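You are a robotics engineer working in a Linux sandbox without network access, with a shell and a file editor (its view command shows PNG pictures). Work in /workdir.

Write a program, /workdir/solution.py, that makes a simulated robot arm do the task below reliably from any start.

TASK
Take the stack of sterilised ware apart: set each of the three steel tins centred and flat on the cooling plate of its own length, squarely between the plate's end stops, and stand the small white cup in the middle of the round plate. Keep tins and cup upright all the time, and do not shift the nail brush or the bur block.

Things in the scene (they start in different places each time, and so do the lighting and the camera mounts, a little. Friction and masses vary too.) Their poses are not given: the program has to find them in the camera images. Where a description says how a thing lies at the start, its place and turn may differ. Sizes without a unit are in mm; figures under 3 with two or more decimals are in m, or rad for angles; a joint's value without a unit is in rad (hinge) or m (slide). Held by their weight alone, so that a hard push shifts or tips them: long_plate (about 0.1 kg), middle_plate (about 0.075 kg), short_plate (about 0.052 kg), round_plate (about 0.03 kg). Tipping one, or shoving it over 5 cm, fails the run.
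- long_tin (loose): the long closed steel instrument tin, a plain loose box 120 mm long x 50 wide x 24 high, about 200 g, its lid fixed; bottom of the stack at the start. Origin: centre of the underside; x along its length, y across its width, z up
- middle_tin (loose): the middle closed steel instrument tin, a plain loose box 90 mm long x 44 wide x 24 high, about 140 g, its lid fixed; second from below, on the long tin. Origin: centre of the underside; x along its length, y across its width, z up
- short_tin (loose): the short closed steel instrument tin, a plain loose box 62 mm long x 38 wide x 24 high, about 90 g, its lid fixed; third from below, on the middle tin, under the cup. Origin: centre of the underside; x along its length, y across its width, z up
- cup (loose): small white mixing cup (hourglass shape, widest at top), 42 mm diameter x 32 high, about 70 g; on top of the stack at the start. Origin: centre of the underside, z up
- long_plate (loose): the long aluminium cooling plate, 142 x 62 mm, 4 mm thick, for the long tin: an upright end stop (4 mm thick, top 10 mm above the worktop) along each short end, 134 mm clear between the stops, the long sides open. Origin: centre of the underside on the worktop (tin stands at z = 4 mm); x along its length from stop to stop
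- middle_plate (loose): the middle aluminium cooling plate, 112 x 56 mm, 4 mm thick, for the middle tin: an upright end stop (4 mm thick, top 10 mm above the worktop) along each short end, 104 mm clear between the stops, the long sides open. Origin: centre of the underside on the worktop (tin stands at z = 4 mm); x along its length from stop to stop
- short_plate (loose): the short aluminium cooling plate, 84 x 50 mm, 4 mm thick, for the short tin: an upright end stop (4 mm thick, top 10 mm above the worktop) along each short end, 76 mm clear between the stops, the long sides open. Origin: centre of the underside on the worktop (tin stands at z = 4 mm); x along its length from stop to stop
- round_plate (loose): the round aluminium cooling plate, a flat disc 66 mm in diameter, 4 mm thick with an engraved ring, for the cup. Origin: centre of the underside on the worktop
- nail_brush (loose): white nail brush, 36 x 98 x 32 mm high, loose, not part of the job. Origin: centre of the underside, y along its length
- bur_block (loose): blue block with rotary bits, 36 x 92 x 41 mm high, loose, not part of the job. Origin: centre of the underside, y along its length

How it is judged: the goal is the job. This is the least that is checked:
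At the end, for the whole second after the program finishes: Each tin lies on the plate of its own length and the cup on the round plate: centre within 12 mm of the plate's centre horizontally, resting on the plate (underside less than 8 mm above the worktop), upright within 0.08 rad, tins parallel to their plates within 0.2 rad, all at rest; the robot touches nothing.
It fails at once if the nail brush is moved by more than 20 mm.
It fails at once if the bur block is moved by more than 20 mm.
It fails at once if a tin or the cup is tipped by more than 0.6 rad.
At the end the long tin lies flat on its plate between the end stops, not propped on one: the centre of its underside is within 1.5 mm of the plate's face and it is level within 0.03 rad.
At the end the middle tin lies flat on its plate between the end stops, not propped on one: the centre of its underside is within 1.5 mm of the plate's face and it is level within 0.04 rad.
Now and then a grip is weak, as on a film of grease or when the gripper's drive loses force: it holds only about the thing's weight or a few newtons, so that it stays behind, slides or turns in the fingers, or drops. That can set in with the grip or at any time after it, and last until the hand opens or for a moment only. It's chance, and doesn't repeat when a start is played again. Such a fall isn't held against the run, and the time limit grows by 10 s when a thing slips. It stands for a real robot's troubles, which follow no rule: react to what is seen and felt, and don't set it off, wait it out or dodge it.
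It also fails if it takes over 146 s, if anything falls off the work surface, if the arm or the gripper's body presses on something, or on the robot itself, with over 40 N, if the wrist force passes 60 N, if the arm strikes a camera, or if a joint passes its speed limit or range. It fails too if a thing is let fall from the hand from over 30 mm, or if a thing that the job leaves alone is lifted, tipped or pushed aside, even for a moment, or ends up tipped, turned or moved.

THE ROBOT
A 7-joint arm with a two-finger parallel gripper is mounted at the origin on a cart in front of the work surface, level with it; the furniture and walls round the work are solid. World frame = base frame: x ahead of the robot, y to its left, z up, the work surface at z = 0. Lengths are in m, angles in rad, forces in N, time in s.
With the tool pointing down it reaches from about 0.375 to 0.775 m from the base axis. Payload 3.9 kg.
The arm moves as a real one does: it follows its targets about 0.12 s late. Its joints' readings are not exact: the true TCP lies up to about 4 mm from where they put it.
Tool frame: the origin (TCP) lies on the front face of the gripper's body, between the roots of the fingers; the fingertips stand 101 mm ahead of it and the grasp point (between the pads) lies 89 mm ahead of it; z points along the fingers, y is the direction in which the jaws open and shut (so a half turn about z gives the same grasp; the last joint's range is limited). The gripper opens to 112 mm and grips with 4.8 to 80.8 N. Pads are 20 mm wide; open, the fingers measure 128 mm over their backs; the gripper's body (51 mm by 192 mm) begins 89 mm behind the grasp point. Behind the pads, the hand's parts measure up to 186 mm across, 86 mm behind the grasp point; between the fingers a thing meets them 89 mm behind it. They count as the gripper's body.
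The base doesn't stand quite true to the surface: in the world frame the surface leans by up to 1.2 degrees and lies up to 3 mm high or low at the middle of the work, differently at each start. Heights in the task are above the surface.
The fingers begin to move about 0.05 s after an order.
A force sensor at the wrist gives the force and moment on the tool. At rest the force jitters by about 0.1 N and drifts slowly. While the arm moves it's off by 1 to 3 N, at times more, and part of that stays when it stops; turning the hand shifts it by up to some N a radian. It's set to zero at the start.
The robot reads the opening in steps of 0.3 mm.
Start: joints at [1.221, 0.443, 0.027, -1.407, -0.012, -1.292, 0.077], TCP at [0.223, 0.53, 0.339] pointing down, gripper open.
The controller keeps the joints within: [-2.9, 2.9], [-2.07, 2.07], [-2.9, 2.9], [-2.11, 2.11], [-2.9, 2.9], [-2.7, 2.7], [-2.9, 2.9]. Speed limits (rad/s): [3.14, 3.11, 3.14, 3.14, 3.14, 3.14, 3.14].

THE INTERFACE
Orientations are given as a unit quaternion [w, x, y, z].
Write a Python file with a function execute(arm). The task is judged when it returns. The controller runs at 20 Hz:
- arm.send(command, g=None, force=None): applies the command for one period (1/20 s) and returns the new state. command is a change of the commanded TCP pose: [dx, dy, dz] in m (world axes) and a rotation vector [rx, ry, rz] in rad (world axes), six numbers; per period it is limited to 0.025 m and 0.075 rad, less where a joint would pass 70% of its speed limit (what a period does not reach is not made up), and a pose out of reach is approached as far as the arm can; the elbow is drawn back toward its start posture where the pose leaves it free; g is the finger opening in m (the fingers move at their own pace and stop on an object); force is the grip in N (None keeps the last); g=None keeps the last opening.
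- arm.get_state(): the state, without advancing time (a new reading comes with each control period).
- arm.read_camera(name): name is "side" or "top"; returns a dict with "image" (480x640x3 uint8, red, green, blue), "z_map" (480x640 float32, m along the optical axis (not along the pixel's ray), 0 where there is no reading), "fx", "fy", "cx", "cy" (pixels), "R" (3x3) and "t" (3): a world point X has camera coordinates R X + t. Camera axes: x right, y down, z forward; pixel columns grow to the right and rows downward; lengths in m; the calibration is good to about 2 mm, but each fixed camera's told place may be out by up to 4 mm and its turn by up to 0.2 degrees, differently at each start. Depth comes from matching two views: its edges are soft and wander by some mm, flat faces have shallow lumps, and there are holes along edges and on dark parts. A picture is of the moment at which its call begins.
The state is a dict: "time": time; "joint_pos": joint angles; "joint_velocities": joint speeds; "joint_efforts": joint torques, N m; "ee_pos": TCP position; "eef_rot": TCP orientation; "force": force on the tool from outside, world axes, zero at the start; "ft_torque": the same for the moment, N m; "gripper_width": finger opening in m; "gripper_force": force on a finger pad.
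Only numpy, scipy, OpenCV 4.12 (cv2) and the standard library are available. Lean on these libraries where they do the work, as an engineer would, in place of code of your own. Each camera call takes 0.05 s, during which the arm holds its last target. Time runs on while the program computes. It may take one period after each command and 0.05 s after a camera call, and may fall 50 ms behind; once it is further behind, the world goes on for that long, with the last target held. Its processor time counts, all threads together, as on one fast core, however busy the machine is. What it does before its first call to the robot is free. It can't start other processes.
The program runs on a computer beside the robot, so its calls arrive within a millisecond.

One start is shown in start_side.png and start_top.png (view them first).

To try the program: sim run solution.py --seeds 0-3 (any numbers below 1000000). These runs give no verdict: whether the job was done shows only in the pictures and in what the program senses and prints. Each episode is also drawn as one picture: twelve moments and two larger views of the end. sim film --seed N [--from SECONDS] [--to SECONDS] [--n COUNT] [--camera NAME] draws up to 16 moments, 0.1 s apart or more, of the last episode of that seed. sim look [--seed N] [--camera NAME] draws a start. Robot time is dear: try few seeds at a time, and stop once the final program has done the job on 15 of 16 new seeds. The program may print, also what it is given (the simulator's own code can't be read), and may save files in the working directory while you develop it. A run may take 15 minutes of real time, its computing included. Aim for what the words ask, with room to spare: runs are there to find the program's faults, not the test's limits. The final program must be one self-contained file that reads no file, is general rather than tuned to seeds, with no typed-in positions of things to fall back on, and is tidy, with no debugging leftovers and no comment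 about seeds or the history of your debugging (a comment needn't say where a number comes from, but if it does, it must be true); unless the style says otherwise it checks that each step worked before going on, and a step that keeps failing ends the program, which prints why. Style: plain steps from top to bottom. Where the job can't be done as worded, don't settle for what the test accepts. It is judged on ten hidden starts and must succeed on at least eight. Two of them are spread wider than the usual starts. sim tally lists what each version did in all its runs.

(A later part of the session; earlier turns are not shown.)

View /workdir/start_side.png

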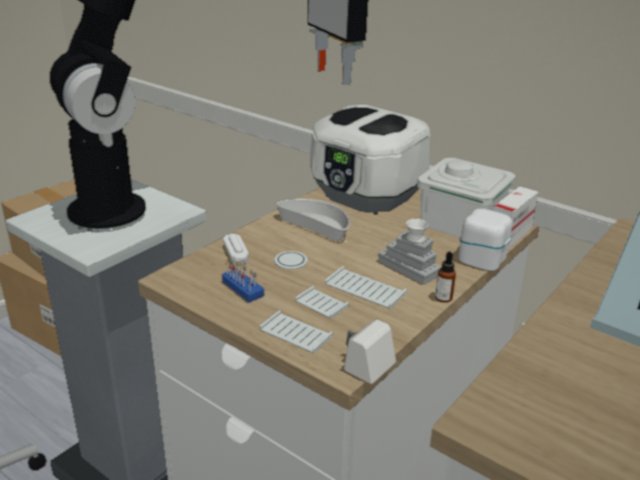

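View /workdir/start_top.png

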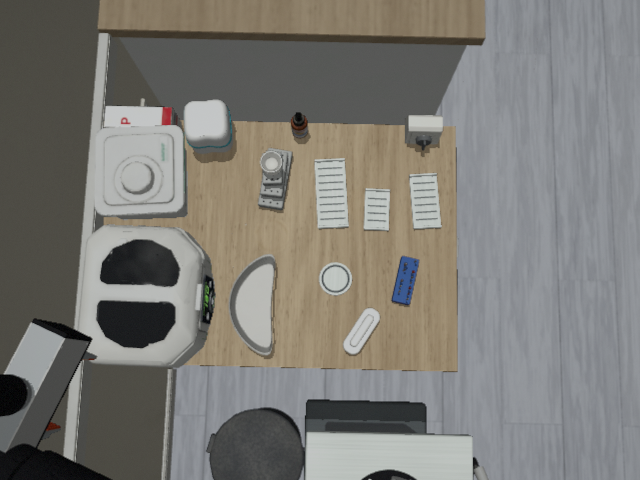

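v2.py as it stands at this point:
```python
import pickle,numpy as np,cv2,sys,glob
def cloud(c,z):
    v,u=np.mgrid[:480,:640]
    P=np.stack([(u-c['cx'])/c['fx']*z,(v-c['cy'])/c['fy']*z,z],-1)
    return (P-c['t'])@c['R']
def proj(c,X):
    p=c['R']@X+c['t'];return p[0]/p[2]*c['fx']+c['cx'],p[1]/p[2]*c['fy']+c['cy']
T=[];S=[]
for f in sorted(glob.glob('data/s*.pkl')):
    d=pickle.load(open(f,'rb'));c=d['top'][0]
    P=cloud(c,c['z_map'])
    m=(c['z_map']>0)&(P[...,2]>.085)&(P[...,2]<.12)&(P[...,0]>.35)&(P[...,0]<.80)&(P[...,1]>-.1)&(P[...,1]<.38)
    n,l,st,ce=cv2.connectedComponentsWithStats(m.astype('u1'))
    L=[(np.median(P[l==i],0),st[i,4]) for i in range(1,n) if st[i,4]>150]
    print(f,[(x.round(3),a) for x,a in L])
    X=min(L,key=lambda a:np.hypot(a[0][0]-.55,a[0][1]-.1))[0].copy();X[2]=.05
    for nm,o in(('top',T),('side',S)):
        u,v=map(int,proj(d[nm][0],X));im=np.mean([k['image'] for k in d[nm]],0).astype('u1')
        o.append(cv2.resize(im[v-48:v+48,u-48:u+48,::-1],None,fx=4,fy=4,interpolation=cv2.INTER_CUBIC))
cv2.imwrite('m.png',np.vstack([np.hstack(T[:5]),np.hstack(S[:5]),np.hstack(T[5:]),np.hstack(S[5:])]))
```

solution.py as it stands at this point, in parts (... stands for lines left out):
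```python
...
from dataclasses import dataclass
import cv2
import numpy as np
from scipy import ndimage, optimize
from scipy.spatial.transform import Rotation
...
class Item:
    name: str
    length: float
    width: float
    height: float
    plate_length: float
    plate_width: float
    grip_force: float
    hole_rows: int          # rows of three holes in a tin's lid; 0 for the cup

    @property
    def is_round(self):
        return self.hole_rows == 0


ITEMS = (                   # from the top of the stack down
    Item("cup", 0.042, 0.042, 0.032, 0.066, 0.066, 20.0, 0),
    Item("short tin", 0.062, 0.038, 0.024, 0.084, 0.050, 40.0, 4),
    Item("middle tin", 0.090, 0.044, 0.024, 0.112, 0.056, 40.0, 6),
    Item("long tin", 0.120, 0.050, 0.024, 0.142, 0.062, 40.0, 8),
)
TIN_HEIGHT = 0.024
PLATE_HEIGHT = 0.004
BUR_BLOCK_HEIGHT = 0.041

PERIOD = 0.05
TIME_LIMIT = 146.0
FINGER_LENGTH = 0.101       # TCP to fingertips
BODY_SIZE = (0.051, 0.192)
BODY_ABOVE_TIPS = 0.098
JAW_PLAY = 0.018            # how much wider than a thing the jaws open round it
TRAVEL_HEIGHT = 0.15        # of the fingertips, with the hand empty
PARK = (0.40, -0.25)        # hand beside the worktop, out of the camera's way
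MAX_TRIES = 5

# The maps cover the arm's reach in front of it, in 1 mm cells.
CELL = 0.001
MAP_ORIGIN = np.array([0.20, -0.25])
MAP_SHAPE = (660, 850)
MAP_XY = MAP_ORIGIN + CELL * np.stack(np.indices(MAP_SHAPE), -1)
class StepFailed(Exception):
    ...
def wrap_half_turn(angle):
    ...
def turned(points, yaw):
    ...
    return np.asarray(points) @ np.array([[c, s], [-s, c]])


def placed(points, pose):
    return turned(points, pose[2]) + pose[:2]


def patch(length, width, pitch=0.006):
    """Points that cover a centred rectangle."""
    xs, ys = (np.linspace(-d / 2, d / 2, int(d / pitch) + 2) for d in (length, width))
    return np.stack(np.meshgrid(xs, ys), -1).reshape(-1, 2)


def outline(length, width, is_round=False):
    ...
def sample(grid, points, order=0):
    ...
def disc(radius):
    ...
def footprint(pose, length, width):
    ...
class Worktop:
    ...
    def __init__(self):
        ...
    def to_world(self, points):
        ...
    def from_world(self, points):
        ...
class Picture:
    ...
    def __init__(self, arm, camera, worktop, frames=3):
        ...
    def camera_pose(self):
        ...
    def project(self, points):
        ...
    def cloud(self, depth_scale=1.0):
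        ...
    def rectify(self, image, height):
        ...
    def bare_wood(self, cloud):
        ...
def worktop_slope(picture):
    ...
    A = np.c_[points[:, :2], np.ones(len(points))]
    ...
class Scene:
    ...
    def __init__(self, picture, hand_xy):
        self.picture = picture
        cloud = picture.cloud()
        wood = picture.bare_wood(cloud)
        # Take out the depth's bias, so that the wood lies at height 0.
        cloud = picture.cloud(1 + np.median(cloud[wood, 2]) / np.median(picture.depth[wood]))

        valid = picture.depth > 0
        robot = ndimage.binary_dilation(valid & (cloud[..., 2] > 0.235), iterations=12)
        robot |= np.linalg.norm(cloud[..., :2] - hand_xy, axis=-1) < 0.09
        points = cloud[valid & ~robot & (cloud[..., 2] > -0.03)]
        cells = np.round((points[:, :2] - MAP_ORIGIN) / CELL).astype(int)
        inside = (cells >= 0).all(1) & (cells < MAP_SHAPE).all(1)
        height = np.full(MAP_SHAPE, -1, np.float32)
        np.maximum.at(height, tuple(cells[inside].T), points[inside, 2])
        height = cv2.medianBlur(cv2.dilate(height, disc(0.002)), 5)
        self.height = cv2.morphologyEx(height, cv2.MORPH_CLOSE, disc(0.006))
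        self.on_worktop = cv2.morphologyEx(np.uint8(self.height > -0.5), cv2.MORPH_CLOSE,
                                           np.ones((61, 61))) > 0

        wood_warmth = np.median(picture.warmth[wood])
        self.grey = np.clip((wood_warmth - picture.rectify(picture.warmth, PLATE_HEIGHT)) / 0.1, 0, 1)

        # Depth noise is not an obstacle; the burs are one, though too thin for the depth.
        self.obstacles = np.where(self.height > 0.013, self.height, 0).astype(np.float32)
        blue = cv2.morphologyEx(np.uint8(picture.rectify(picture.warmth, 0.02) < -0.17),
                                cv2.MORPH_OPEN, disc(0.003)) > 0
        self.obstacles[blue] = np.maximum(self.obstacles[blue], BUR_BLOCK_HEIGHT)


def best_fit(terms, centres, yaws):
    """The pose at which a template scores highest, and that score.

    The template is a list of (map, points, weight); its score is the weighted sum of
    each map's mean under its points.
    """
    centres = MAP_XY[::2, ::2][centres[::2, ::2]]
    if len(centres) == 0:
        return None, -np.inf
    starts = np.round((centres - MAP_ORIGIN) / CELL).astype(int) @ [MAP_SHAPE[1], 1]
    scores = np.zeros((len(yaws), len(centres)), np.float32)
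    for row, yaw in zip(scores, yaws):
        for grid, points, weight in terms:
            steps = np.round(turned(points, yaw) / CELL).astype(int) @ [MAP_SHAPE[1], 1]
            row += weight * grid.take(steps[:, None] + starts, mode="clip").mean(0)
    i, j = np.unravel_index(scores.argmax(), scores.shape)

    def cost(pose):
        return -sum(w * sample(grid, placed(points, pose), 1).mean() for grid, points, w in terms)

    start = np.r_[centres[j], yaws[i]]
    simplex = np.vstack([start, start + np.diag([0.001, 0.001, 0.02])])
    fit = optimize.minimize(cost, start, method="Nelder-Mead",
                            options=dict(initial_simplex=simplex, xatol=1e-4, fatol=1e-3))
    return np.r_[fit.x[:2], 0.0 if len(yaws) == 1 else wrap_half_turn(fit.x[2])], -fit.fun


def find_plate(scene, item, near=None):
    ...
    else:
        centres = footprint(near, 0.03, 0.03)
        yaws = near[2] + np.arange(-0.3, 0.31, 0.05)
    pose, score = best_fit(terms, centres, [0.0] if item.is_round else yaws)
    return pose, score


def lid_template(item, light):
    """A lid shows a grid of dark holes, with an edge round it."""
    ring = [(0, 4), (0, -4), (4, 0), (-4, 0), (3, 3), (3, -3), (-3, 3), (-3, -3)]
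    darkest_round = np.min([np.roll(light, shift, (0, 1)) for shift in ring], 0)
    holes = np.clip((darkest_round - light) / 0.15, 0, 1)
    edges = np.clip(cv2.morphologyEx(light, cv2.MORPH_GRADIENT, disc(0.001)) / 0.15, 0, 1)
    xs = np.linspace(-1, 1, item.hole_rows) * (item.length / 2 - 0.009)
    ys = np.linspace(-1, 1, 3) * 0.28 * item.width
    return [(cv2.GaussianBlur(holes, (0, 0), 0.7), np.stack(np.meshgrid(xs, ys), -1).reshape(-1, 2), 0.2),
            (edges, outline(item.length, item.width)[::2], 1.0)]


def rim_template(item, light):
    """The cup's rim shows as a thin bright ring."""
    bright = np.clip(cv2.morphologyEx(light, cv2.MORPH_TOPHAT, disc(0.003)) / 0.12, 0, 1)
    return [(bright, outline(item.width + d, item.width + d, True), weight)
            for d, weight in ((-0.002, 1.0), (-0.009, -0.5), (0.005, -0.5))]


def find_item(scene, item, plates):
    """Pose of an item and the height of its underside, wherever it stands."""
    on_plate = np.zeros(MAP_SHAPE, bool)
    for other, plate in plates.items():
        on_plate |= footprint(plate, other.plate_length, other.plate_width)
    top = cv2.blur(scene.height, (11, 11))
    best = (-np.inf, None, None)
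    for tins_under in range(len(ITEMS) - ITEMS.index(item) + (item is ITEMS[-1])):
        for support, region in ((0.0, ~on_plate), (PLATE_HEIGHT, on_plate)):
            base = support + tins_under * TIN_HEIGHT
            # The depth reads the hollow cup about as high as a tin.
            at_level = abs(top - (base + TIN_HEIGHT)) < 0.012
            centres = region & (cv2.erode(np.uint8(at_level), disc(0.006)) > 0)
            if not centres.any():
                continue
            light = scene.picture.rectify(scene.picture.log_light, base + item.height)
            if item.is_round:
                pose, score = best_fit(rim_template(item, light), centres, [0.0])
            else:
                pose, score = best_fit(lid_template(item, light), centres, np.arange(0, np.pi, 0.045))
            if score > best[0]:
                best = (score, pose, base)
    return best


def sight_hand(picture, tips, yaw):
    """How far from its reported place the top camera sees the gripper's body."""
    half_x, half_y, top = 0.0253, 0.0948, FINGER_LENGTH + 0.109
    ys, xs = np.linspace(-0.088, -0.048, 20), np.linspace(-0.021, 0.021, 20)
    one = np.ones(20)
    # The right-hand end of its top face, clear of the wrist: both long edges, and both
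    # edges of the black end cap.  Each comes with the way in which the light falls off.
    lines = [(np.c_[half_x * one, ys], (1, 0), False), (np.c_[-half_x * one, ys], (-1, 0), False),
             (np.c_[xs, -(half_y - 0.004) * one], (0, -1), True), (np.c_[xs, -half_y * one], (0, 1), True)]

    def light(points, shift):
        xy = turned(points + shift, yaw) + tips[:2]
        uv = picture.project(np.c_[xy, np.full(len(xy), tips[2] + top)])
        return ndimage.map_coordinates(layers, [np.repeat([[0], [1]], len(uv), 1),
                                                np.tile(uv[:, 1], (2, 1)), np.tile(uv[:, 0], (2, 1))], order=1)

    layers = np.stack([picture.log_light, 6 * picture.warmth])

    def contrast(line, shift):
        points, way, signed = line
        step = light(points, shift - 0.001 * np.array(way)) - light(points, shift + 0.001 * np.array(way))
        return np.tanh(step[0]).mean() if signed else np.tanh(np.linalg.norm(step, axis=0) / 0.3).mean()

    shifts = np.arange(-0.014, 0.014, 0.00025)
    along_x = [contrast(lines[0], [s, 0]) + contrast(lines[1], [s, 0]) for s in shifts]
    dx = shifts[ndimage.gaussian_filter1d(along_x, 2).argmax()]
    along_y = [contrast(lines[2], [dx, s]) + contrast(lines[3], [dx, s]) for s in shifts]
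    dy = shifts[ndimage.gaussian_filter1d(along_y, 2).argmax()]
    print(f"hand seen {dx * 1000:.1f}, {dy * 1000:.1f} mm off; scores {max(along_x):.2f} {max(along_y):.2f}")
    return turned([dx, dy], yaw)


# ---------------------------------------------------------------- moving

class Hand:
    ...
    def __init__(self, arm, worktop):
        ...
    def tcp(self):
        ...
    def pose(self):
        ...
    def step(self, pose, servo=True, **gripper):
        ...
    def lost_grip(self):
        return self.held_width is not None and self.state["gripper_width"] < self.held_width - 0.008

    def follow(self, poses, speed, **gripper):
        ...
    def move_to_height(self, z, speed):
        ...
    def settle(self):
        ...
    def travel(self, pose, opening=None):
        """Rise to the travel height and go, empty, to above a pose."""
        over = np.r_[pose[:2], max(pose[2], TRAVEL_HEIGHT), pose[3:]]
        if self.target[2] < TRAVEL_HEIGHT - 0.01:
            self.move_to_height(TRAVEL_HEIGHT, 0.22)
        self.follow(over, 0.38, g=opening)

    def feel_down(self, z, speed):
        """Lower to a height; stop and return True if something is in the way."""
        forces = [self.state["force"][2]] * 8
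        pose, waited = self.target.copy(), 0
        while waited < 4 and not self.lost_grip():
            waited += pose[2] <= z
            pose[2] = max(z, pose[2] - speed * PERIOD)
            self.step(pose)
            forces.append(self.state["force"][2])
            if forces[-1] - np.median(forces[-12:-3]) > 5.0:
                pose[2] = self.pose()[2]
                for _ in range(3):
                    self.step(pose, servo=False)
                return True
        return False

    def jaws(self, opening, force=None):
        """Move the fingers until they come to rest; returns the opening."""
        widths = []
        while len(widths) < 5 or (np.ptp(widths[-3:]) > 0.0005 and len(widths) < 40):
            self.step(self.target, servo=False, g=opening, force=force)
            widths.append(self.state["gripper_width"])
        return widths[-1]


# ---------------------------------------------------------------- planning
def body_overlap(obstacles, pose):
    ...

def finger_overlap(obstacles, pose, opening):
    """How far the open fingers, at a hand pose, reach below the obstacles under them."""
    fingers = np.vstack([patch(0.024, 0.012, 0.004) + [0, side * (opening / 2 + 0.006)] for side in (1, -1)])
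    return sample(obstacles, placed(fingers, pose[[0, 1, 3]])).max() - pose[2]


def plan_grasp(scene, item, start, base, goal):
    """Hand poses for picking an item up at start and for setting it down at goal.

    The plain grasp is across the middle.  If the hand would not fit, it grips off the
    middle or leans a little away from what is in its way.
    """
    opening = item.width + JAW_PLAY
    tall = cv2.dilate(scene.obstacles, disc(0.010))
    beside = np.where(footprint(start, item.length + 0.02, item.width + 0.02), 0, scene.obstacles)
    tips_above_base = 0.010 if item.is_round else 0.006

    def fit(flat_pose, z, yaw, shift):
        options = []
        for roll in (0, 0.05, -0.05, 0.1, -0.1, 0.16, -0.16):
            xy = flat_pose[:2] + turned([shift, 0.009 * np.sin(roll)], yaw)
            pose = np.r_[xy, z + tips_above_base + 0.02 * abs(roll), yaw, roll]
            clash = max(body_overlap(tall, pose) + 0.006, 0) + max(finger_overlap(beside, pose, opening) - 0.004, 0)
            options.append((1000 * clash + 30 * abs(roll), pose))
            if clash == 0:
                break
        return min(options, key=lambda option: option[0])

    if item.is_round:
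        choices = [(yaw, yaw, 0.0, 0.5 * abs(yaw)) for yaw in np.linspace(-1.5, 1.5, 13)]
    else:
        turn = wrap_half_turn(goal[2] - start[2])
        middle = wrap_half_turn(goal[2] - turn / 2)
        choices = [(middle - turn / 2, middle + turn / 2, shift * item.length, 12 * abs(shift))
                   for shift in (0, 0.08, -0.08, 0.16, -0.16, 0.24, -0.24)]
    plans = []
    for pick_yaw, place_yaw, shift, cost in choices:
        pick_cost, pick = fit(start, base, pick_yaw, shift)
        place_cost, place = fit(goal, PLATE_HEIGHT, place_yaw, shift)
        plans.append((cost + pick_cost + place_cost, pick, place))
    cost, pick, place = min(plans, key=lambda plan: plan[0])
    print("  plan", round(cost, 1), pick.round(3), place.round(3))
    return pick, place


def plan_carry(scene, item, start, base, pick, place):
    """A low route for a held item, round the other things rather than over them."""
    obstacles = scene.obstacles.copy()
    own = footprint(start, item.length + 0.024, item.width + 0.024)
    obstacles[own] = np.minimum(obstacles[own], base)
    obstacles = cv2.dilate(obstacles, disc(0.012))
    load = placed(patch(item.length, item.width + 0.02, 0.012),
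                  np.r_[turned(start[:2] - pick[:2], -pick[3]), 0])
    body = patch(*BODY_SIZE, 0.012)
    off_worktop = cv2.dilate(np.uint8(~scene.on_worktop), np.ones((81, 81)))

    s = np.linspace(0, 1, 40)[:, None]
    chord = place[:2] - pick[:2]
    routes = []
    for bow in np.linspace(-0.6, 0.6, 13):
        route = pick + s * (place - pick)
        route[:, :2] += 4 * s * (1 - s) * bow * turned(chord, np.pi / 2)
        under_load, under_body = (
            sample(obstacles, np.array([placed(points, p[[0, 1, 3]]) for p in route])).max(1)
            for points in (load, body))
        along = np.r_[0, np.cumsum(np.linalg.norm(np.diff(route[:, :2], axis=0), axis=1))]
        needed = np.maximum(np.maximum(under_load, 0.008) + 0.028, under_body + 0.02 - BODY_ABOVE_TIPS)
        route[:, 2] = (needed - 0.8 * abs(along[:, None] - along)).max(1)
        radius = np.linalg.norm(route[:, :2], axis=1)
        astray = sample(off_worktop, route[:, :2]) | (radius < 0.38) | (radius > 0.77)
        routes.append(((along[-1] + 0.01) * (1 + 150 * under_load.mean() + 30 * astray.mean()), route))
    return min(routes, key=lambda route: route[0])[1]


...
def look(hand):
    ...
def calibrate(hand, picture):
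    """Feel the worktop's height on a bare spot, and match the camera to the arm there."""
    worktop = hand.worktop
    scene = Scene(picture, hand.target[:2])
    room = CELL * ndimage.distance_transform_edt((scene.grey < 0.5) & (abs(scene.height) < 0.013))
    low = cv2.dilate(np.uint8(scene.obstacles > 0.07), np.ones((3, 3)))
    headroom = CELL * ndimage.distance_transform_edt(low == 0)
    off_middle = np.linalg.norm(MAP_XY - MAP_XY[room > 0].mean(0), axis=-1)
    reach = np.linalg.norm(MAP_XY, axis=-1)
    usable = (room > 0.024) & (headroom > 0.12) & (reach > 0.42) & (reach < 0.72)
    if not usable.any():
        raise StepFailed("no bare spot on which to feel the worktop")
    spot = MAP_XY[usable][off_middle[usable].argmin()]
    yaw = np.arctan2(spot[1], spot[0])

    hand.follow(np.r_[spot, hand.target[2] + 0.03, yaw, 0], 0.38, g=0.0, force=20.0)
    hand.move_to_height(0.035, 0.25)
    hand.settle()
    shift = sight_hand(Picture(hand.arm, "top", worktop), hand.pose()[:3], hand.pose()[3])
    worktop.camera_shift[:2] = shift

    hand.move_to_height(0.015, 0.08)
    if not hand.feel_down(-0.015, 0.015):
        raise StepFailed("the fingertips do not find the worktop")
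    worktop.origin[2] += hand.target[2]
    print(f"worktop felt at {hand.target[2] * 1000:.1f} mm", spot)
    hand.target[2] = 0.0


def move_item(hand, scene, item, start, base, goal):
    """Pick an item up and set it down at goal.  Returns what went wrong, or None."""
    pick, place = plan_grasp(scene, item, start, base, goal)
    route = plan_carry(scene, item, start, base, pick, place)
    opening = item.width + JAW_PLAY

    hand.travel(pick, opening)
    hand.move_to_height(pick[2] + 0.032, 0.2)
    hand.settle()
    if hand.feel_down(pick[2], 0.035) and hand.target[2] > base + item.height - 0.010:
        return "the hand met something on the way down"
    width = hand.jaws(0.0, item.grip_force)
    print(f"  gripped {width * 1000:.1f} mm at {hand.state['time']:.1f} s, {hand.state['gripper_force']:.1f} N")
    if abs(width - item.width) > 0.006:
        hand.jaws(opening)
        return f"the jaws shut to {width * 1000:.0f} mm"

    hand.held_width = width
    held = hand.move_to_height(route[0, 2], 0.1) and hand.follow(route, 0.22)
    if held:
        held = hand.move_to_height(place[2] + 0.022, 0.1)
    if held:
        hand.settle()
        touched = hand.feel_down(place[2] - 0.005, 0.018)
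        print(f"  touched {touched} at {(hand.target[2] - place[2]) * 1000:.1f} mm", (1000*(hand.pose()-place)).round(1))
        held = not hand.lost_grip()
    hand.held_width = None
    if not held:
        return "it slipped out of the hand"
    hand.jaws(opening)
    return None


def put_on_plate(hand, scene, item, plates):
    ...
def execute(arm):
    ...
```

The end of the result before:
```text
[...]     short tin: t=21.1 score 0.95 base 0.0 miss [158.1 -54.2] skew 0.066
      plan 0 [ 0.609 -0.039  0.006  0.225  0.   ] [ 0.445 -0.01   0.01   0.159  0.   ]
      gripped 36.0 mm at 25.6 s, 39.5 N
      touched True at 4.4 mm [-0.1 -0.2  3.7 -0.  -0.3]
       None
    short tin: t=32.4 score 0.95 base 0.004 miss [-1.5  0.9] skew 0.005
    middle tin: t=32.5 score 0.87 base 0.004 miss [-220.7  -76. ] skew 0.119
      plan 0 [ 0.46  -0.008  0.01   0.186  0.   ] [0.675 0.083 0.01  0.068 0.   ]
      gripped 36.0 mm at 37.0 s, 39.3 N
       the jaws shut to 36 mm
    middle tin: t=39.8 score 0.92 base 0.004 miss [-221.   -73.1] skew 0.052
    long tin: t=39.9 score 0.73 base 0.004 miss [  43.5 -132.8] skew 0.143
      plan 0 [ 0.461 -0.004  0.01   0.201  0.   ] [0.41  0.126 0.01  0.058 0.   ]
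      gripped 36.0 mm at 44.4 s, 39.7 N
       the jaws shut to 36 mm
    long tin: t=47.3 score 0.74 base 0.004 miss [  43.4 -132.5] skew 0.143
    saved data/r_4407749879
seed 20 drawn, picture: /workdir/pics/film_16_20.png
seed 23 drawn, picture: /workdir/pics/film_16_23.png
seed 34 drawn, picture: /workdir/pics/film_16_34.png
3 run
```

```bash
cd /workdir; cat > ld.py <<'E'
import pickle,glob,numpy as np,cv2,solution as S
def load(run):
    L=pickle.load(open('data/r_%s_log.pkl'%run,'rb'));w=S.Worktop();w.__dict__.update(L['w']);P=[]
    for f in sorted(glob.glob('data/r_%s_p*.pkl'%run)):
        d=pickle.load(open(f,'rb'))
        class A:
            def read_camera(s,n):return dict(d['calib'],image=d['rgb'].astype('f4')-1,z_map=d['depth'])
        p=S.Picture(A(),d['cam'],w,1);p.st=d['st'];p.cam=d['cam'];P.append(p)
    return L['log'],P
def crop(p,pose,h,img=None,sc=3,sz=(160,90)):
    im=p.rectify(p.rgb if img is None else img,h)
    g=np.stack(np.meshgrid(np.arange(sz[0]*sc)/sc-sz[0]/2,np.arange(sz[1]*sc)/sc-sz[1]/2),-1)/1000
    c=((S.placed(g,np.array(pose))-S.MAP_ORIGIN)*1000).astype('f4')
    return np.clip(cv2.remap(im,c[...,1],c[...,0],cv2.INTER_CUBIC),0,255).astype('u1')[...,::-1].copy()
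E
cat > t2.py <<'E'
from ld import *
log,P=load('4409223358')
o=[crop(P[3],[.575,-.004,-.924],.072),crop(P[4],[.572,-.003,-1.015],.048),crop(P[5],[.575,-.006,-1.001],.024),crop(P[6],[.704,.12,0],.036),
crop(P[6],[.571,.156,-.118],.028),crop(P[6],[.43,-.047,-.063],.028),crop(P[6],[.603,.246,-.158],.028),crop(P[0],[.574,-.004,0],.104)]
l2,P=load('4407749879');o+=[crop(P[3],[.543,.069,1.5],.072),crop(P[3],[.578,.338,0],.036)]
l2,P=load('4405035834');o+=[crop(P[3],[.517,.049,1.5],.072),crop(P[3],[.43,.157,0],.036)]
cv2.imwrite('m.png',np.vstack([np.hstack(o[i:i+4]) for i in(0,4,8)]))
F=np.array([s['force'] for s,_,_ in log]);
for i in np.where((np.diff(F[:,2])>5))[0]:
    print(log[i][0]['time'],F[i-2:i+14,2].round(0),F[i-2,:2].round(0),F[i+5,:2].round(0))
    print('    ',np.round([log[j][0]['ee_pos'][2]*1000 for j in range(i-2,i+14)],1))
E
python3 t2.py
```

View /workdir/m.png

```text
6.075 [ 0.  0.  1. 26. 30. 33. 37. 41. 39. 11. -0. -1. -1. -1. -1.  0.] [-2. -5.] [-11.  -4.]
     [105.9 105.2 104.5 104.3 104.3 104.3 104.3 104.3 104.2 104.4 104.9 107.
 111.2 117.9 126.6 136.6]
16.4917 [-1. -1. -1.  9. 12. 12. 12. 12. -1. -1. -0.  0.  0. -0.  0.  0.] [-3. -7.] [-5. -6.]
     [120.9 120.  119.2 118.4 118.3 118.3 118.3 118.3 118.  117.9 118.  118.
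 118.  118.  118.  117.9]
29.0167 [-1. -1. -1. 22. 21. 17. 14. 12.  1.  1.  0.  0.  0.  0.  0.  0.] [-3. -7.] [-2. -6.]
     [114.9 114.  113.2 113.  112.9 113.  113.  113.  112.8 112.6 112.4 112.3
 112.2 112.1 112.  112. ]
41.3417 [-1. -1. -1. 23. 35. 27. 21. 16.  1.  1.  1.  0.  0.  1.  0.  1.] [-3. -7.] [-1. -5.]
     [116.6 115.6 114.7 113.9 113.8 113.8 113.9 113.9 113.7 113.6 113.5 113.4
 113.3 113.3 113.3 113.2]
41.3917 [-1. -1. 23. 35. 27. 21. 16.  1.  1.  1.  0.  0.  1.  0.  1.  0.] [-3. -7.] [-1. -7.]
     [115.6 114.7 113.9 113.8 113.8 113.9 113.9 113.7 113.6 113.5 113.4 113.3
 113.3 113.3 113.2 113.2]
54.1333 [-2. -2. -3. 16. 15. 13. 11. 10. -0. -0. -1. -1. -0. -0. -0. -0.] [-4. -7.] [-2. -6.]
     [114.4 113.6 112.7 112.6 112.6 112.6 112.6 112.6 112.4 112.4 112.3 112.4
 112.4 112.3 112.  111.8]
```

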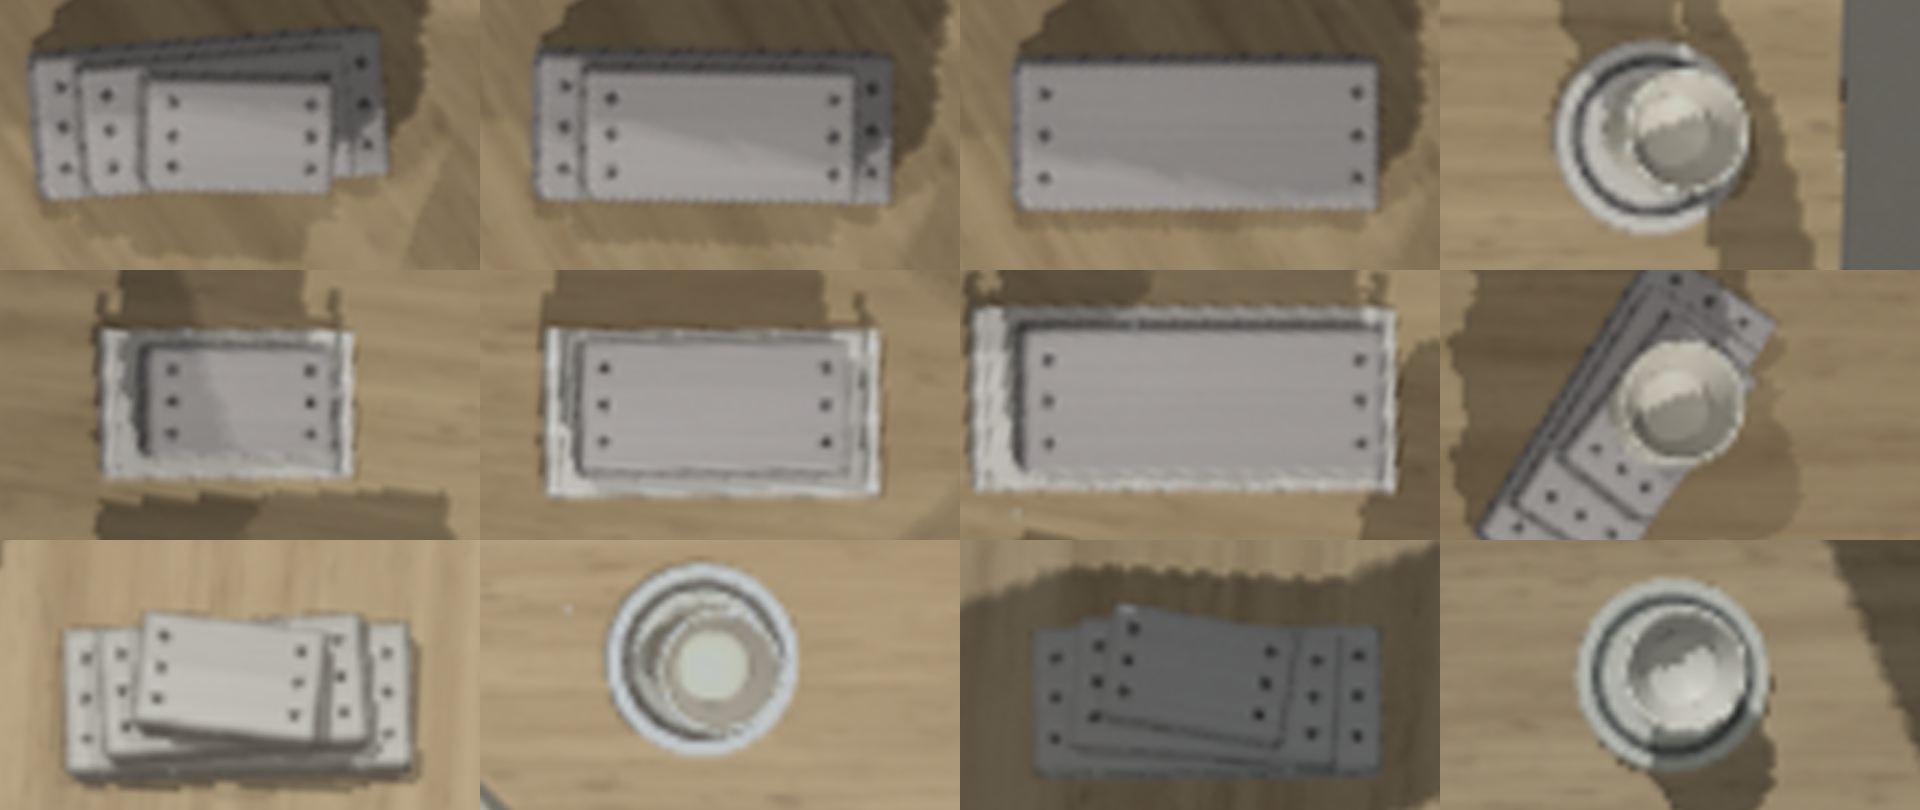

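```bash
cd /workdir; cat > t3.py <<'E'
import pickle,glob,time,numpy as np,cv2,solution as S
from scipy.spatial.transform import Rotation
np.set_printoptions(linewidth=220,suppress=True)
class A:
    def __init__(s,d):s.d=d;s.i=0
    def read_camera(s,n):s.i+=1;return s.d[n][s.i%4]
ys=np.arange(.38,.5,.006);print((ys*1000).round())
im=np.zeros((800,1000,3),'u1');o=[]
for f in sorted(glob.glob('data/s*.pkl')):
    a=A(pickle.load(open(f,'rb')));w=S.Worktop()
    p=S.Picture(a,'top',w);q=S.Picture(a,'side',w);sl=np.mean([S.worktop_slope(k) for k in(p,q)],0)
    w.tilt=Rotation.from_rotvec([sl[1],-sl[0],0]);w.origin[2]=-sl@[.55,.12]
    sc=S.Scene(p,(.22,.53));print((S.sample(sc.height,np.c_[ys*0+.59,ys])*1000).round())
    for k,col in((p,(0,255,0)),(q,(0,0,255))):
        c=k.cloud();m=k.bare_wood(c);c=k.cloud(1+np.median(c[m,2])/np.median(k.depth[m])*(1 if k is p else 2))
        c=c[(abs(c[...,0]-.6)<.02)&(c[...,1]>.35)&(c[...,1]<.6)&(c[...,2]>-.01)&(c[...,2]<.18)]
        im[(760-c[:,2]*4000).astype(int).clip(0,799),((c[:,1]-.35)*4000).astype(int)]=col
for v in range(0,200,20):cv2.line(im,(0,760-4*v),(999,760-4*v),(70,70,70));cv2.putText(im,str(v),(0,760-4*v),0,.5,(255,255,255))
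for v in range(360,600,20):cv2.line(im,((v-350)*4,0),((v-350)*4,799),(70,70,70));cv2.putText(im,str(v),((v-350)*4,790),0,.5,(255,255,255))
cv2.imwrite('m.png',np.hstack([im,cv2.resize(q.rgb[130:290,390:550,::-1].clip(0,255).astype('u1'),None,fx=5,fy=5)]))
E
python3 t3.py
```

View /workdir/m.png

```text
[380. 386. 392. 398. 404. 410. 416. 422. 428. 434. 440. 446. 452. 458. 464. 470. 476. 482. 488. 494.]
[  2.   2.   1.   1.   3. 118. 120. 123. 124. 123. 123. 124. 125. 129. 135. 139. 141. 141. 142. 140.]
[  2.  -3.  -3.  -3. 107. 109. 111. 113. 114. 115. 117. 119. 121. 121. 123. 126. 129. 130. 135. 135.]
[  1.   1.   3.   2.   4. 110. 112. 114. 118. 119. 120. 120. 122. 125. 133. 134. 136. 136. 139. 136.]
[  1.   0.   0.   2. 113. 115. 117. 119. 118. 118. 119. 120. 121. 132. 134. 136. 136. 137. 136. 136.]
[ 15.   9.   7.   7. 111. 114. 119. 119. 119. 119. 119. 119. 119. 123. 133. 143. 142. 141. 141. 140.]
[  2.   2.   2. 109. 116. 116. 118. 121. 120. 120. 122. 123. 129. 137. 141. 142. 141. 143. 141. 137.]
[  3.   2.   2.   2. 114. 116. 118. 120. 122. 122. 120. 120. 122. 128. 134. 137. 138. 138. 138. 136.]
[  0.   2.   2. 106. 112. 113. 114. 116. 119. 119. 119. 119. 122. 123. 129. 135. 139. 140. 139. 139.]
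[  3.   2.   1.   1. 110. 117. 119. 121. 121. 122. 121. 120. 120. 121. 128. 135. 135. 136. 139. 137.]
[  4.   4.   2.   4. 114. 117. 119. 119. 118. 118. 117. 118. 121. 122. 128. 135. 137. 137. 136. 134.]
```

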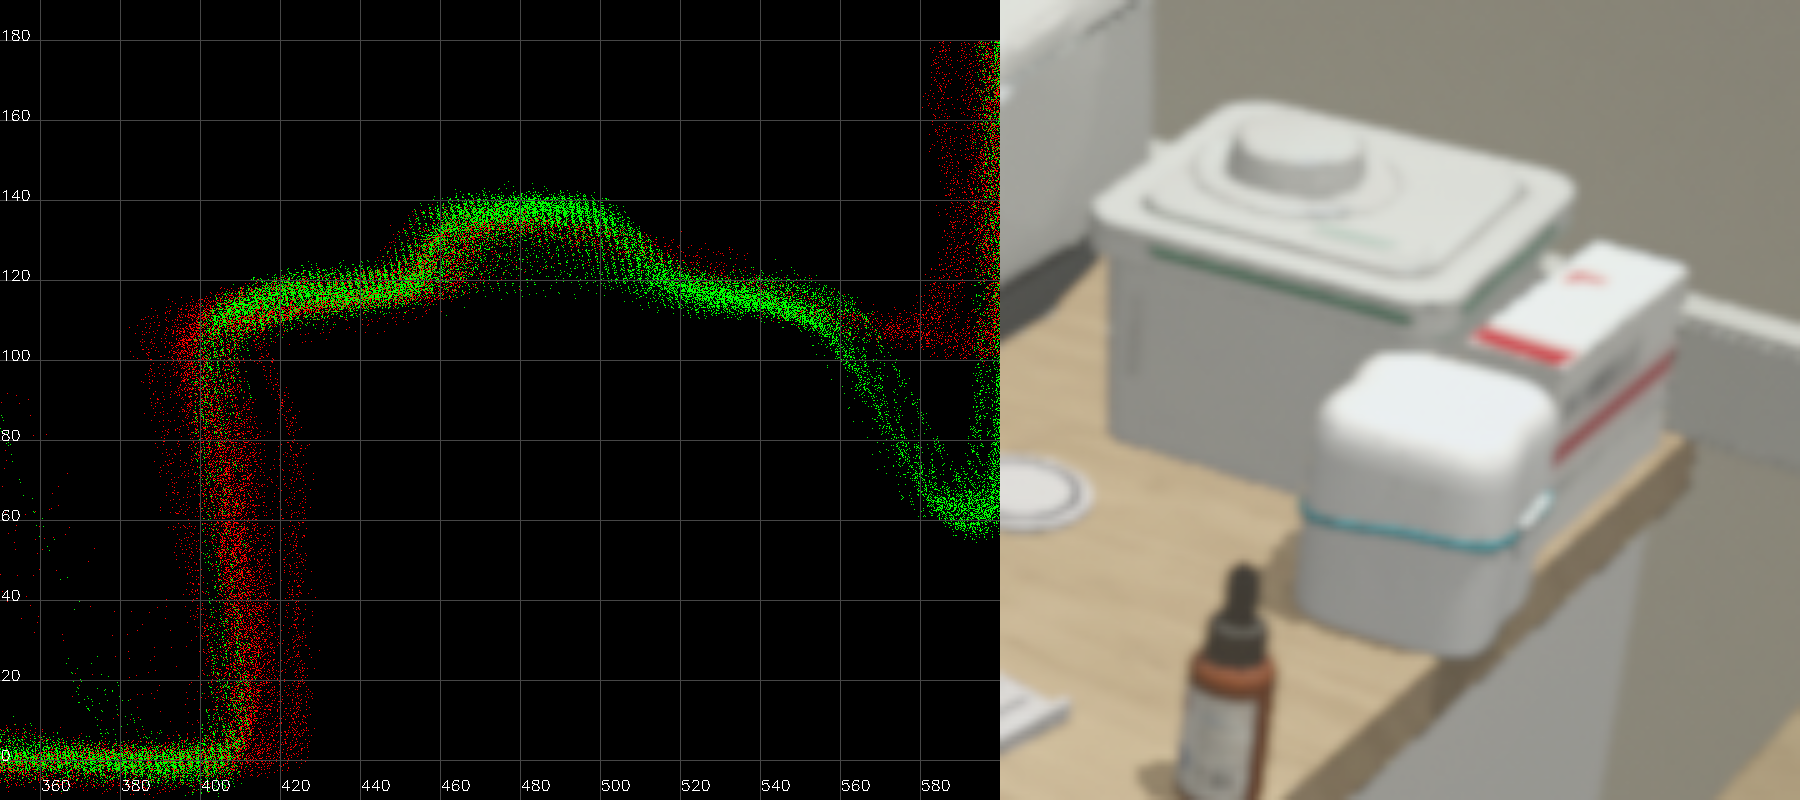

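```bash
cd /workdir; python3 - <<'E'
s=open('solution.py').read()
def rep(a,b,n=1):
    global s
    assert s.count(a)>=1,a
    s=s.replace(a,b)
def between(a,b,new):
    global s
    i=s.index(a);j=s.index(b,i) if b else len(s)
    s=s[:i]+new+s[j:]
between('    hole_rows: int','TIN_HEIGHT =','''    is_round: bool = False


ITEMS = (                   # from the top of the stack down
    Item("cup", 0.042, 0.042, 0.032, 0.066, 0.066, 20.0, is_round=True),
    Item("short tin", 0.062, 0.038, 0.024, 0.084, 0.050, 30.0),
    Item("middle tin", 0.090, 0.044, 0.024, 0.112, 0.056, 30.0),
    Item("long tin", 0.120, 0.050, 0.024, 0.142, 0.062, 35.0),
)
''')
rep('BUR_BLOCK_HEIGHT = 0.041\n','BRUSH_HEIGHT = 0.032\nBUR_BLOCK_HEIGHT = 0.041\n')
rep('JAW_PLAY =','MAX_OPENING = 0.112\nJAW_PLAY =')
rep('MAX_TRIES = 5\n','''MAX_TRIES = 5
SECONDS_PER_TRY = 19.0
CENTRED = (0.003, 0.035)    # offset and skew beyond which a thing is set down again
ACCEPTABLE = (0.005, 0.07)  # the same, when tries or time run short; still clear of the stops
''')
between('''        # Depth noise is not an obstacle''','def best_fit','''    def obstacles(self, plates):
        """Heights of everything that stands higher than the plates."""
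        heights = np.where(self.height > 0.013, self.height, 0).astype(np.float32)
        # The depth rounds off small things and misses thin walls and the burs; colour shows them.
        inland = cv2.erode(np.uint8(self.on_worktop), np.ones((25, 25))) > 0
        not_wood = np.uint8((self.grey > 0.6) & inland & ~plate_mask(plates, margin=0.005))
        blue = np.uint8(self.picture.rectify(self.picture.warmth, 0.02) < -0.17)
        for mask, at_least in ((not_wood, BRUSH_HEIGHT), (blue, BUR_BLOCK_HEIGHT)):
            heights = np.maximum(heights, np.float32(at_least) * cv2.morphologyEx(mask, cv2.MORPH_OPEN, disc(0.003)))
        return heights


def plate_mask(plates, margin=0.0):
    mask = np.zeros(MAP_SHAPE, bool)
    for item, pose in plates.items():
        mask |= footprint(pose, item.plate_length + 2 * margin, item.plate_width + 2 * margin)
    return mask


''')
between('def lid_template','def sight_hand','''def lid_template(item, light):
    """A lid is a plain rectangle with a row of three dark holes near each end."""
    ring = [(0, 4), (0, -4), (4, 0), (-4, 0), (3, 3), (3, -3), (-3, 3), (-3, -3)]
    darkest_round = np.min([np.roll(light, shift, (0, 1)) for shift in ring], 0)
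    holes = cv2.GaussianBlur(np.clip((darkest_round - light) / 0.25, 0, 1), (0, 0), 0.7)
    edges = np.clip(cv2.morphologyEx(light, cv2.MORPH_GRADIENT, disc(0.001)) / 0.15, 0, 1)
    rows = [(x * (item.length / 2 - 0.008), y * 0.28 * item.width) for x in (-1, 1) for y in (-1, 0, 1)]
    return [(holes, np.array(rows), 0.9),
            (edges, outline(item.length, item.width)[::2], 0.3),
            (edges, patch(item.length - 0.03, item.width - 0.012, 0.012), -0.3)]


def rim_template(item, light):
    """The cup's rim shows as a thin bright ring."""
    bright = np.clip(cv2.morphologyEx(light, cv2.MORPH_TOPHAT, disc(0.003)) / 0.12, 0, 1)
    return [(bright, outline(item.width + d, item.width + d, True), weight)
            for d, weight in ((-0.002, 1.0), (-0.009, -0.5), (0.005, -0.5))]


def find_item(scene, item, plates, zone):
    """Score and pose of an item within a zone of the map, and the height of its underside."""
    on_plate = plate_mask(plates)
    top = cv2.blur(scene.height, (11, 11))
    best = (-np.inf, None, None)
    for tins_under in range(4):
        for support, region in ((0.0, ~on_plate), (PLATE_HEIGHT, on_plate)):
            base = support + tins_under * TIN_HEIGHT
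            # The depth reads the hollow cup about as high as a tin.
            at_level = abs(top - (base + TIN_HEIGHT)) < 0.012
            centres = zone & region & (cv2.erode(np.uint8(at_level), disc(0.004)) > 0)
            if not centres.any():
                continue
            light = scene.picture.rectify(scene.picture.log_light, base + item.height)
            if item.is_round:
                pose, score = best_fit(rim_template(item, light), centres, [0.0])
            else:
                pose, score = best_fit(lid_template(item, light), centres, np.arange(0, np.pi, 0.04))
            if score > best[0]:
                best = (score, pose, base)
    return best


class Layout:
    """Where the plates lie, and where the items can be."""

    def __init__(self, first_scene):
        self.first_height = first_scene.height
        self.plates = {}
        for item in ITEMS:
            self.plates[item], score = find_plate(first_scene, item)
            if score < 0.45:
                raise StepFailed(f"the {item.name}'s plate is not to be seen")
        score, self.stack, _ = find_item(first_scene, ITEMS[0], self.plates, first_scene.height > 0.07)
        if score < 0.3:
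            raise StepFailed("the stack is not to be seen")

    def locate(self, scene, item):
        """Pose and underside height of an item; also follows its plate if that has shifted."""
        plate, score = find_plate(scene, item, near=self.plates[item])
        offset, skew = misfit(plate, self.plates[item])
        print("  plate", round(score, 2), (offset * 1000).round(1), round(skew, 3))
        if score > 0.45 and (np.linalg.norm(offset) > 0.002 or abs(skew) > 0.03):
            self.plates[item] = plate
        # An item is either still on the stack or somewhere where the heights have changed.
        zone = np.linalg.norm(MAP_XY - self.stack[:2], axis=-1) < 0.045
        zone |= abs(scene.height - self.first_height) > 0.012
        score, pose, base = find_item(scene, item, self.plates, zone & scene.on_worktop)
        print("  score", round(score, 2), base)
        if score < (0.3 if item.is_round else 0.45):
            return None, None
        return pose, base


''')
rep('''def patch(''','''def misfit(pose, goal):
    """Offset (along and across the goal) and skew of a pose from a goal."""
    return turned(pose[:2] - goal[:2], -goal[2]), wrap_half_turn(pose[2] - goal[2])


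def patch(''')
between('    def feel_down','    def jaws','''    def feel_down(self, z, speed):
        """Lower to a height.  If something is in the way, rest lightly on it and return True."""
        forces = [self.state["force"][2]] * 8
        pose, waited = self.target.copy(), 0
        while waited < 2 and not self.lost_grip():
            waited += pose[2] <= z
            pose[2] = max(z, pose[2] - speed * PERIOD)
            self.step(pose)
            forces.append(self.state["force"][2])
            unloaded = np.median(forces[-12:-3])
            if forces[-1] - unloaded > CONTACT_FORCE:
                pose[2] = self.pose()[2]
                for _ in range(15):
                    pose[2] += 0.0003
                    self.step(pose, servo=False)
                    if self.state["force"][2] - unloaded < CONTACT_FORCE:
                        break
                return True
        return False

''')
rep('MAX_TRIES = 5','CONTACT_FORCE = 5.0\nMAX_TRIES = 5')
rep('self.held_width - 0.008','self.held_width / 2')
between('def plan_grasp','def plan_carry','''def plan_grasp(obstacles, item, start, base, goal):
    """Hand poses for picking an item up at start and setting it down at goal, and its
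    size between the jaws.

    The plain grasp is across the middle.  Where the hand has no room for that, it grips
    end to end or off the middle, or leans a little away from what is in its way.
    """
    tall = cv2.dilate(obstacles, disc(0.010))
    beside = np.where(footprint(start, item.length + 0.022, item.width + 0.022), 0, obstacles)

    def fit(flat_pose, z, yaw, shift, span):
        options = []
        for roll in (0, 0.05, -0.05, 0.1, -0.1, 0.16, -0.16):
            xy = flat_pose[:2] + turned([shift, 0.009 * np.sin(roll)], yaw)
            pose = np.r_[xy, z + (span / 2 + 0.01) * abs(roll), yaw, roll]
            body, fingers = body_overlap(tall, pose), finger_overlap(beside, pose, span + JAW_PLAY)
            clash = max(body + 0.004, 0) + max(fingers - 0.004, 0)
            options.append((1000 * clash + 100 * max(body + 0.025, 0) + 40 * abs(roll), body, pose))
        return min(options, key=lambda option: option[0])

    def yaws(quarter_turns):
        turn = wrap_half_turn(goal[2] - start[2])
        middle = wrap_half_turn(goal[2] - turn / 2 + quarter_turns * np.pi / 2)
        return middle - turn / 2, middle + turn / 2

    # Each grasp: cost, yaw at start and goal, shift from the middle, span, tips above underside.
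    if item.is_round:
        grasps = [(0.5 * abs(yaw), (yaw, yaw), 0.0, item.width, 0.010) for yaw in np.linspace(-1.5, 1.5, 13)]
    else:
        grasps = [(15 * abs(share), yaws(0), share * item.length, item.width, 0.006)
                  for share in (0, 0.08, -0.08, 0.16, -0.16, 0.24, -0.24)]
        if item.length + JAW_PLAY < MAX_OPENING:    # the tips must stay above the end stops
            grasps.append((1.0, yaws(1), 0.0, item.length, 0.010))
    plans = []
    for cost, (pick_yaw, place_yaw), shift, span, tips in grasps:
        pick_cost, pick_overlap, pick = fit(start, base + tips, pick_yaw, shift, span)
        place_cost, place_overlap, place = fit(goal, PLATE_HEIGHT + tips, place_yaw, shift, span)
        plans.append((cost + pick_cost + place_cost, max(pick_overlap, place_overlap), pick, place, span))
    cost, overlap, pick, place, span = min(plans, key=lambda plan: plan[0])
    print("  plan", round(cost, 1), round(overlap, 3), pick.round(3), place.round(3), span)
    if overlap > 0.015:
        raise StepFailed(f"there is no room for the hand at the {item.name} or at its plate")
    return pick, place, span


''')
rep('def plan_carry(scene, item,','def plan_carry(obstacles, on_worktop, item,')
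rep('obstacles = scene.obstacles.copy()','obstacles = obstacles.copy()')
rep('~scene.on_worktop), np.ones((81','~on_worktop), np.ones((81')
rep('''    load = placed(patch(item.length, item.width + 0.02, 0.012),
                  np.r_[turned(start[:2] - pick[:2], -pick[3]), 0])
''','''    in_hand = np.r_[turned(start[:2] - pick[:2], -pick[3]), start[2] - pick[3]]
    load = placed(patch(item.length + 0.02, item.width + 0.02, 0.012), in_hand)
''')
rep('''        needed = np.maximum(np.maximum(under_load, 0.008) + 0.028, under_body + 0.02 - BODY_ABOVE_TIPS)
''','''        needed = np.maximum(np.maximum(under_load, 0.008) + 0.022 + pick[2] - base,
                            under_body + 0.025 - BODY_ABOVE_TIPS)
''')
rep('scene.obstacles > 0.07','scene.height > 0.07')
rep('''    hand.move_to_height(0.015, 0.08)
    if not hand.feel_down(-0.015, 0.015):''','''    hand.move_to_height(0.011, 0.08)
    hand.settle()
    if not hand.feel_down(-0.015, 0.008):''')
rep('''    worktop.origin[2] += hand.target[2]
    print(f"worktop felt at {hand.target[2] * 1000:.1f} mm", spot)
    hand.target[2] = 0.0
''','''    felt = hand.pose()[2]
    worktop.origin[2] += felt
    hand.target[2] -= felt
    print(f"worktop felt at {felt * 1000:.1f} mm", spot)
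''')
between('def move_item',None,'''def pick_up(hand, item, pick, span, base):
    """Close the hand on an item.  Returns what went wrong, or None."""
    hand.travel(pick, span + JAW_PLAY)
    hand.move_to_height(base + item.height + 0.010, 0.2)
    hand.settle()
    if hand.feel_down(pick[2], 0.022) and hand.target[2] > base + item.height - 0.008:
        return "the hand met something on the way down"
    hand.settle()
    width = hand.jaws(0.0, item.grip_force)
    print(f"  gripped {width * 1000:.1f} mm at {hand.state['time']:.1f} s, {hand.state['gripper_force']:.1f} N")
    if abs(width - span) > 0.005:
        hand.jaws(span + JAW_PLAY)
        return f"the jaws shut to {width * 1000:.0f} mm"
    hand.held_width = width
    return None


def carry_and_set_down(hand, route, place, span):
    """Take the held item to its plate and let go.  Returns what went wrong, or None."""
    touched = False
    if (hand.move_to_height(route[0, 2], 0.1) and hand.follow(route, 0.2)
            and hand.move_to_height(place[2] + 0.024, 0.1)):
        hand.settle()
        touched = hand.feel_down(place[2] + 0.003, 0.02) or hand.feel_down(place[2] - 0.007, 0.008)
    lost, hand.held_width = hand.lost_grip(), None
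    if lost:
        return "it slipped out of the hand"
    above = hand.pose()[2] - place[2]
    print(f"  touched {touched} at {above * 1000:.1f} mm")
    hand.jaws(span + JAW_PLAY)
    if not touched or abs(above) > 0.004:
        return f"it came to rest {above * 1000:.0f} mm from the height expected"
    return None


def put_on_plate(hand, scene, layout, item):
    """Move an item until the camera shows it centred on its plate; returns the last scene."""
    trim = np.zeros(2)      # makes up for the error that earlier tries have shown
    jaw_axis = None         # of the last try, if that went smoothly
    for tries in range(MAX_TRIES + 1):
        # 1. See where the item is.
        pose, base = layout.locate(scene, item)
        if pose is None:
            scene = look(hand)
            pose, base = layout.locate(scene, item)
        if pose is None:
            raise StepFailed(f"the {item.name} is not to be seen standing upright")

        # 2. Stop if it is in place.
        plate = layout.plates[item]
        offset, skew = misfit(pose, plate)
        seconds_left = TIME_LIMIT - hand.arm.get_state()["time"]
        items_left = len(ITEMS) - ITEMS.index(item)
        can_polish = 0 < tries < 3 and seconds_left > SECONDS_PER_TRY * (items_left + 1)
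        max_offset, max_skew = CENTRED if can_polish else ACCEPTABLE
        report = f"{np.linalg.norm(offset) * 1000:.1f} mm and {abs(skew):.3f} rad off its plate"
        print(f"{item.name}: t={146 - seconds_left:.1f}", (offset * 1000).round(1), round(skew, 3))
        if base == PLATE_HEIGHT and np.linalg.norm(offset) < max_offset and abs(skew) < max_skew:
            return scene
        if tries == MAX_TRIES:
            raise StepFailed(f"the {item.name} is still {report} after {tries} tries")

        # 3. Move it.  The jaws centre it, so an error across them would come back: allow for it.
        if jaw_axis is not None and np.linalg.norm(offset) < 0.010:
            trim -= jaw_axis * (jaw_axis @ (pose - plate)[:2])
        obstacles = scene.obstacles(layout.plates)
        pick, place, span = plan_grasp(obstacles, item, pose, base, plate + np.r_[trim, 0])
        route = plan_carry(obstacles, scene.on_worktop, item, pose, base, pick, place)
        trouble = pick_up(hand, item, pick, span, base) or carry_and_set_down(hand, route, place, span)
        jaw_axis = None if trouble else turned([0, 1], place[3])
        if trouble:
            print(f"{item.name}: {trouble}")
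        scene = look(hand)


def execute(arm):
    try:
        # 1. Find how the worktop leans, feel its height and match the camera to the arm.
        worktop = Worktop()
        picture = Picture(arm, "top", worktop)
        slope = np.mean([worktop_slope(p) for p in (picture, Picture(arm, "side", worktop))], 0)
        worktop.tilt = Rotation.from_rotvec([slope[1], -slope[0], 0])
        worktop.origin[2] = -slope @ [0.55, 0.12]
        hand = Hand(arm, worktop)
        start_xy = hand.target[:2].copy()
        calibrate(hand, picture)
        hand.move_to_height(TRAVEL_HEIGHT, 0.22)

        # 2. Find the plates and the stack.
        scene = Scene(picture, start_xy)
        layout = Layout(scene)

        # 3. Take the stack apart from the top.
        for item in ITEMS:
            scene = put_on_plate(hand, scene, layout, item)

        # 4. Check that nothing set down earlier has been disturbed since.
        for item in ITEMS:
            scene = put_on_plate(hand, scene, layout, item)
        print("Done: the cup and all three tins are on their plates.")
    except StepFailed as failure:
        print("Stopped:", failure)
''')
open('solution.py','w').write(s)
E
cat > t4.py <<'E'
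from ld import *
import sys,time
o=[]
for run in sys.argv[1:]:
    log,P=load(run);sc=S.Scene(P[0],(.22,.53));L=S.Layout(sc)
    for k,p in enumerate(P):
        if k in(1,2):continue
        sc=S.Scene(p,S.PARK);r=[];t=time.time()
        for it in S.ITEMS:
            zone=(np.linalg.norm(S.MAP_XY-L.stack[:2],axis=-1)<.045)|(abs(sc.height-L.first_height)>.012)
            s,pose,b=S.find_item(sc,it,L.plates,zone&sc.on_worktop)
            s2=S.find_item(sc,it,L.plates,sc.on_worktop&(np.linalg.norm(S.MAP_XY-pose[:2],axis=-1)>.006))[0]
            r.append('%.2f/%.2f b%2d %s'%(s,s2,b*1000,(S.misfit(pose,L.plates[it])[0]*1000).round(1)))
        print(run,k,' | '.join(r))
E
python3 t4.py 4409223358 4407749879 4405035834
```

```text
4409223358 0 0.62/0.36 b72 [-129.8 -123.8] | 0.52/0.41 b72 [  17.  -157.5] | 0.50/0.38 b72 [128.6  56.3] | 0.30/0.28 b72 [   8.  -260.4]
4409223358 3 0.46/0.31 b 4 [ 1.7 -0.6] | 1.05/0.67 b48 [  22.9 -159. ] | 0.59/0.40 b48 [133.9  54.8] | 0.38/0.39 b48 [   6.2 -245.5]
4409223358 4 0.46/0.32 b 4 [ 1.7 -0.6] | 1.02/0.65 b 4 [-0.3 -1.4] | 1.05/0.63 b24 [139.5  52.9] | 0.78/0.52 b24 [   6.7 -251.8]
4409223358 5 0.46/0.31 b 4 [ 1.7 -0.6] | 1.02/0.65 b 4 [-0.3 -1.4] | 1.01/0.63 b 4 [-1.9  0.2] | 1.06/0.57 b 0 [  12.3 -253.7]
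4409223358 6 0.46/0.32 b 4 [ 1.7 -0.6] | 1.02/0.69 b 4 [-0.3 -1.4] | 1.01/0.63 b 4 [-1.9  0.2] | 1.03/0.63 b 4 [ 1.5 -1.6]
4407749879 0 0.75/0.25 b72 [ -35. -269.] | 0.59/0.45 b72 [104.3  61.6] | 0.40/0.42 b72 [-136.9    7.4] | 0.26/0.22 b72 [118.1 -60.1]
4407749879 3 0.53/0.49 b 4 [ 0.3 -0.4] | 1.01/0.64 b48 [108.8  59.3] | 0.43/0.44 b48 [-127.3    6. ] | 0.32/0.36 b48 [117.2 -62.7]
4407749879 4 0.52/0.48 b 4 [ 0.4 -0.4] | 1.01/0.64 b48 [108.8  59.3] | 0.43/0.44 b48 [-127.3    6. ] | 0.32/0.36 b48 [117.2 -62.7]
4407749879 5 0.52/0.48 b 4 [ 0.3 -0.4] | 1.01/0.65 b48 [108.8  59.3] | 0.43/0.44 b48 [-127.3    6.1] | 0.32/0.32 b 0 [  84.  -127.9]
4407749879 6 0.52/0.49 b 4 [ 0.3 -0.4] | 1.01/0.64 b48 [108.8  59.3] | 0.43/0.45 b48 [-127.3    6. ] | 0.36/0.27 b48 [122.7 -63. ]
4405035834 0 0.60/0.24 b72 [  86.8 -108.6] | 0.81/0.61 b72 [ -85.  -191.5] | 0.52/0.44 b72 [ -56.  -297.8] | 0.39/0.32 b72 [-155.7   -4.4]
4405035834 3 0.47/0.25 b 4 [-0.2 -3.1] | 1.02/0.68 b48 [ -81.1 -193.6] | 0.76/0.45 b48 [ -51.7 -299.4] | 0.44/0.35 b48 [-150.7  -10.3]
4405035834 4 0.48/0.25 b 4 [-0.2 -3.1] | 1.01/0.68 b48 [ -81.1 -193.6] | 0.77/0.45 b48 [ -51.6 -299.4] | 0.44/0.35 b48 [-150.7  -10.3]
4405035834 5 0.47/0.25 b 4 [-0.2 -3.1] | 1.01/0.68 b48 [ -81.1 -193.6] | 0.76/0.45 b48 [ -51.6 -299.4] | 0.44/0.35 b48 [-150.7  -10.3]
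4405035834 6 0.48/0.25 b 4 [-0.2 -3.1] | 1.01/0.68 b48 [ -81.1 -193.6] | 0.76/0.45 b48 [ -51.9 -299.4] | 0.45/0.35 b48 [-150.7  -10.3]
```

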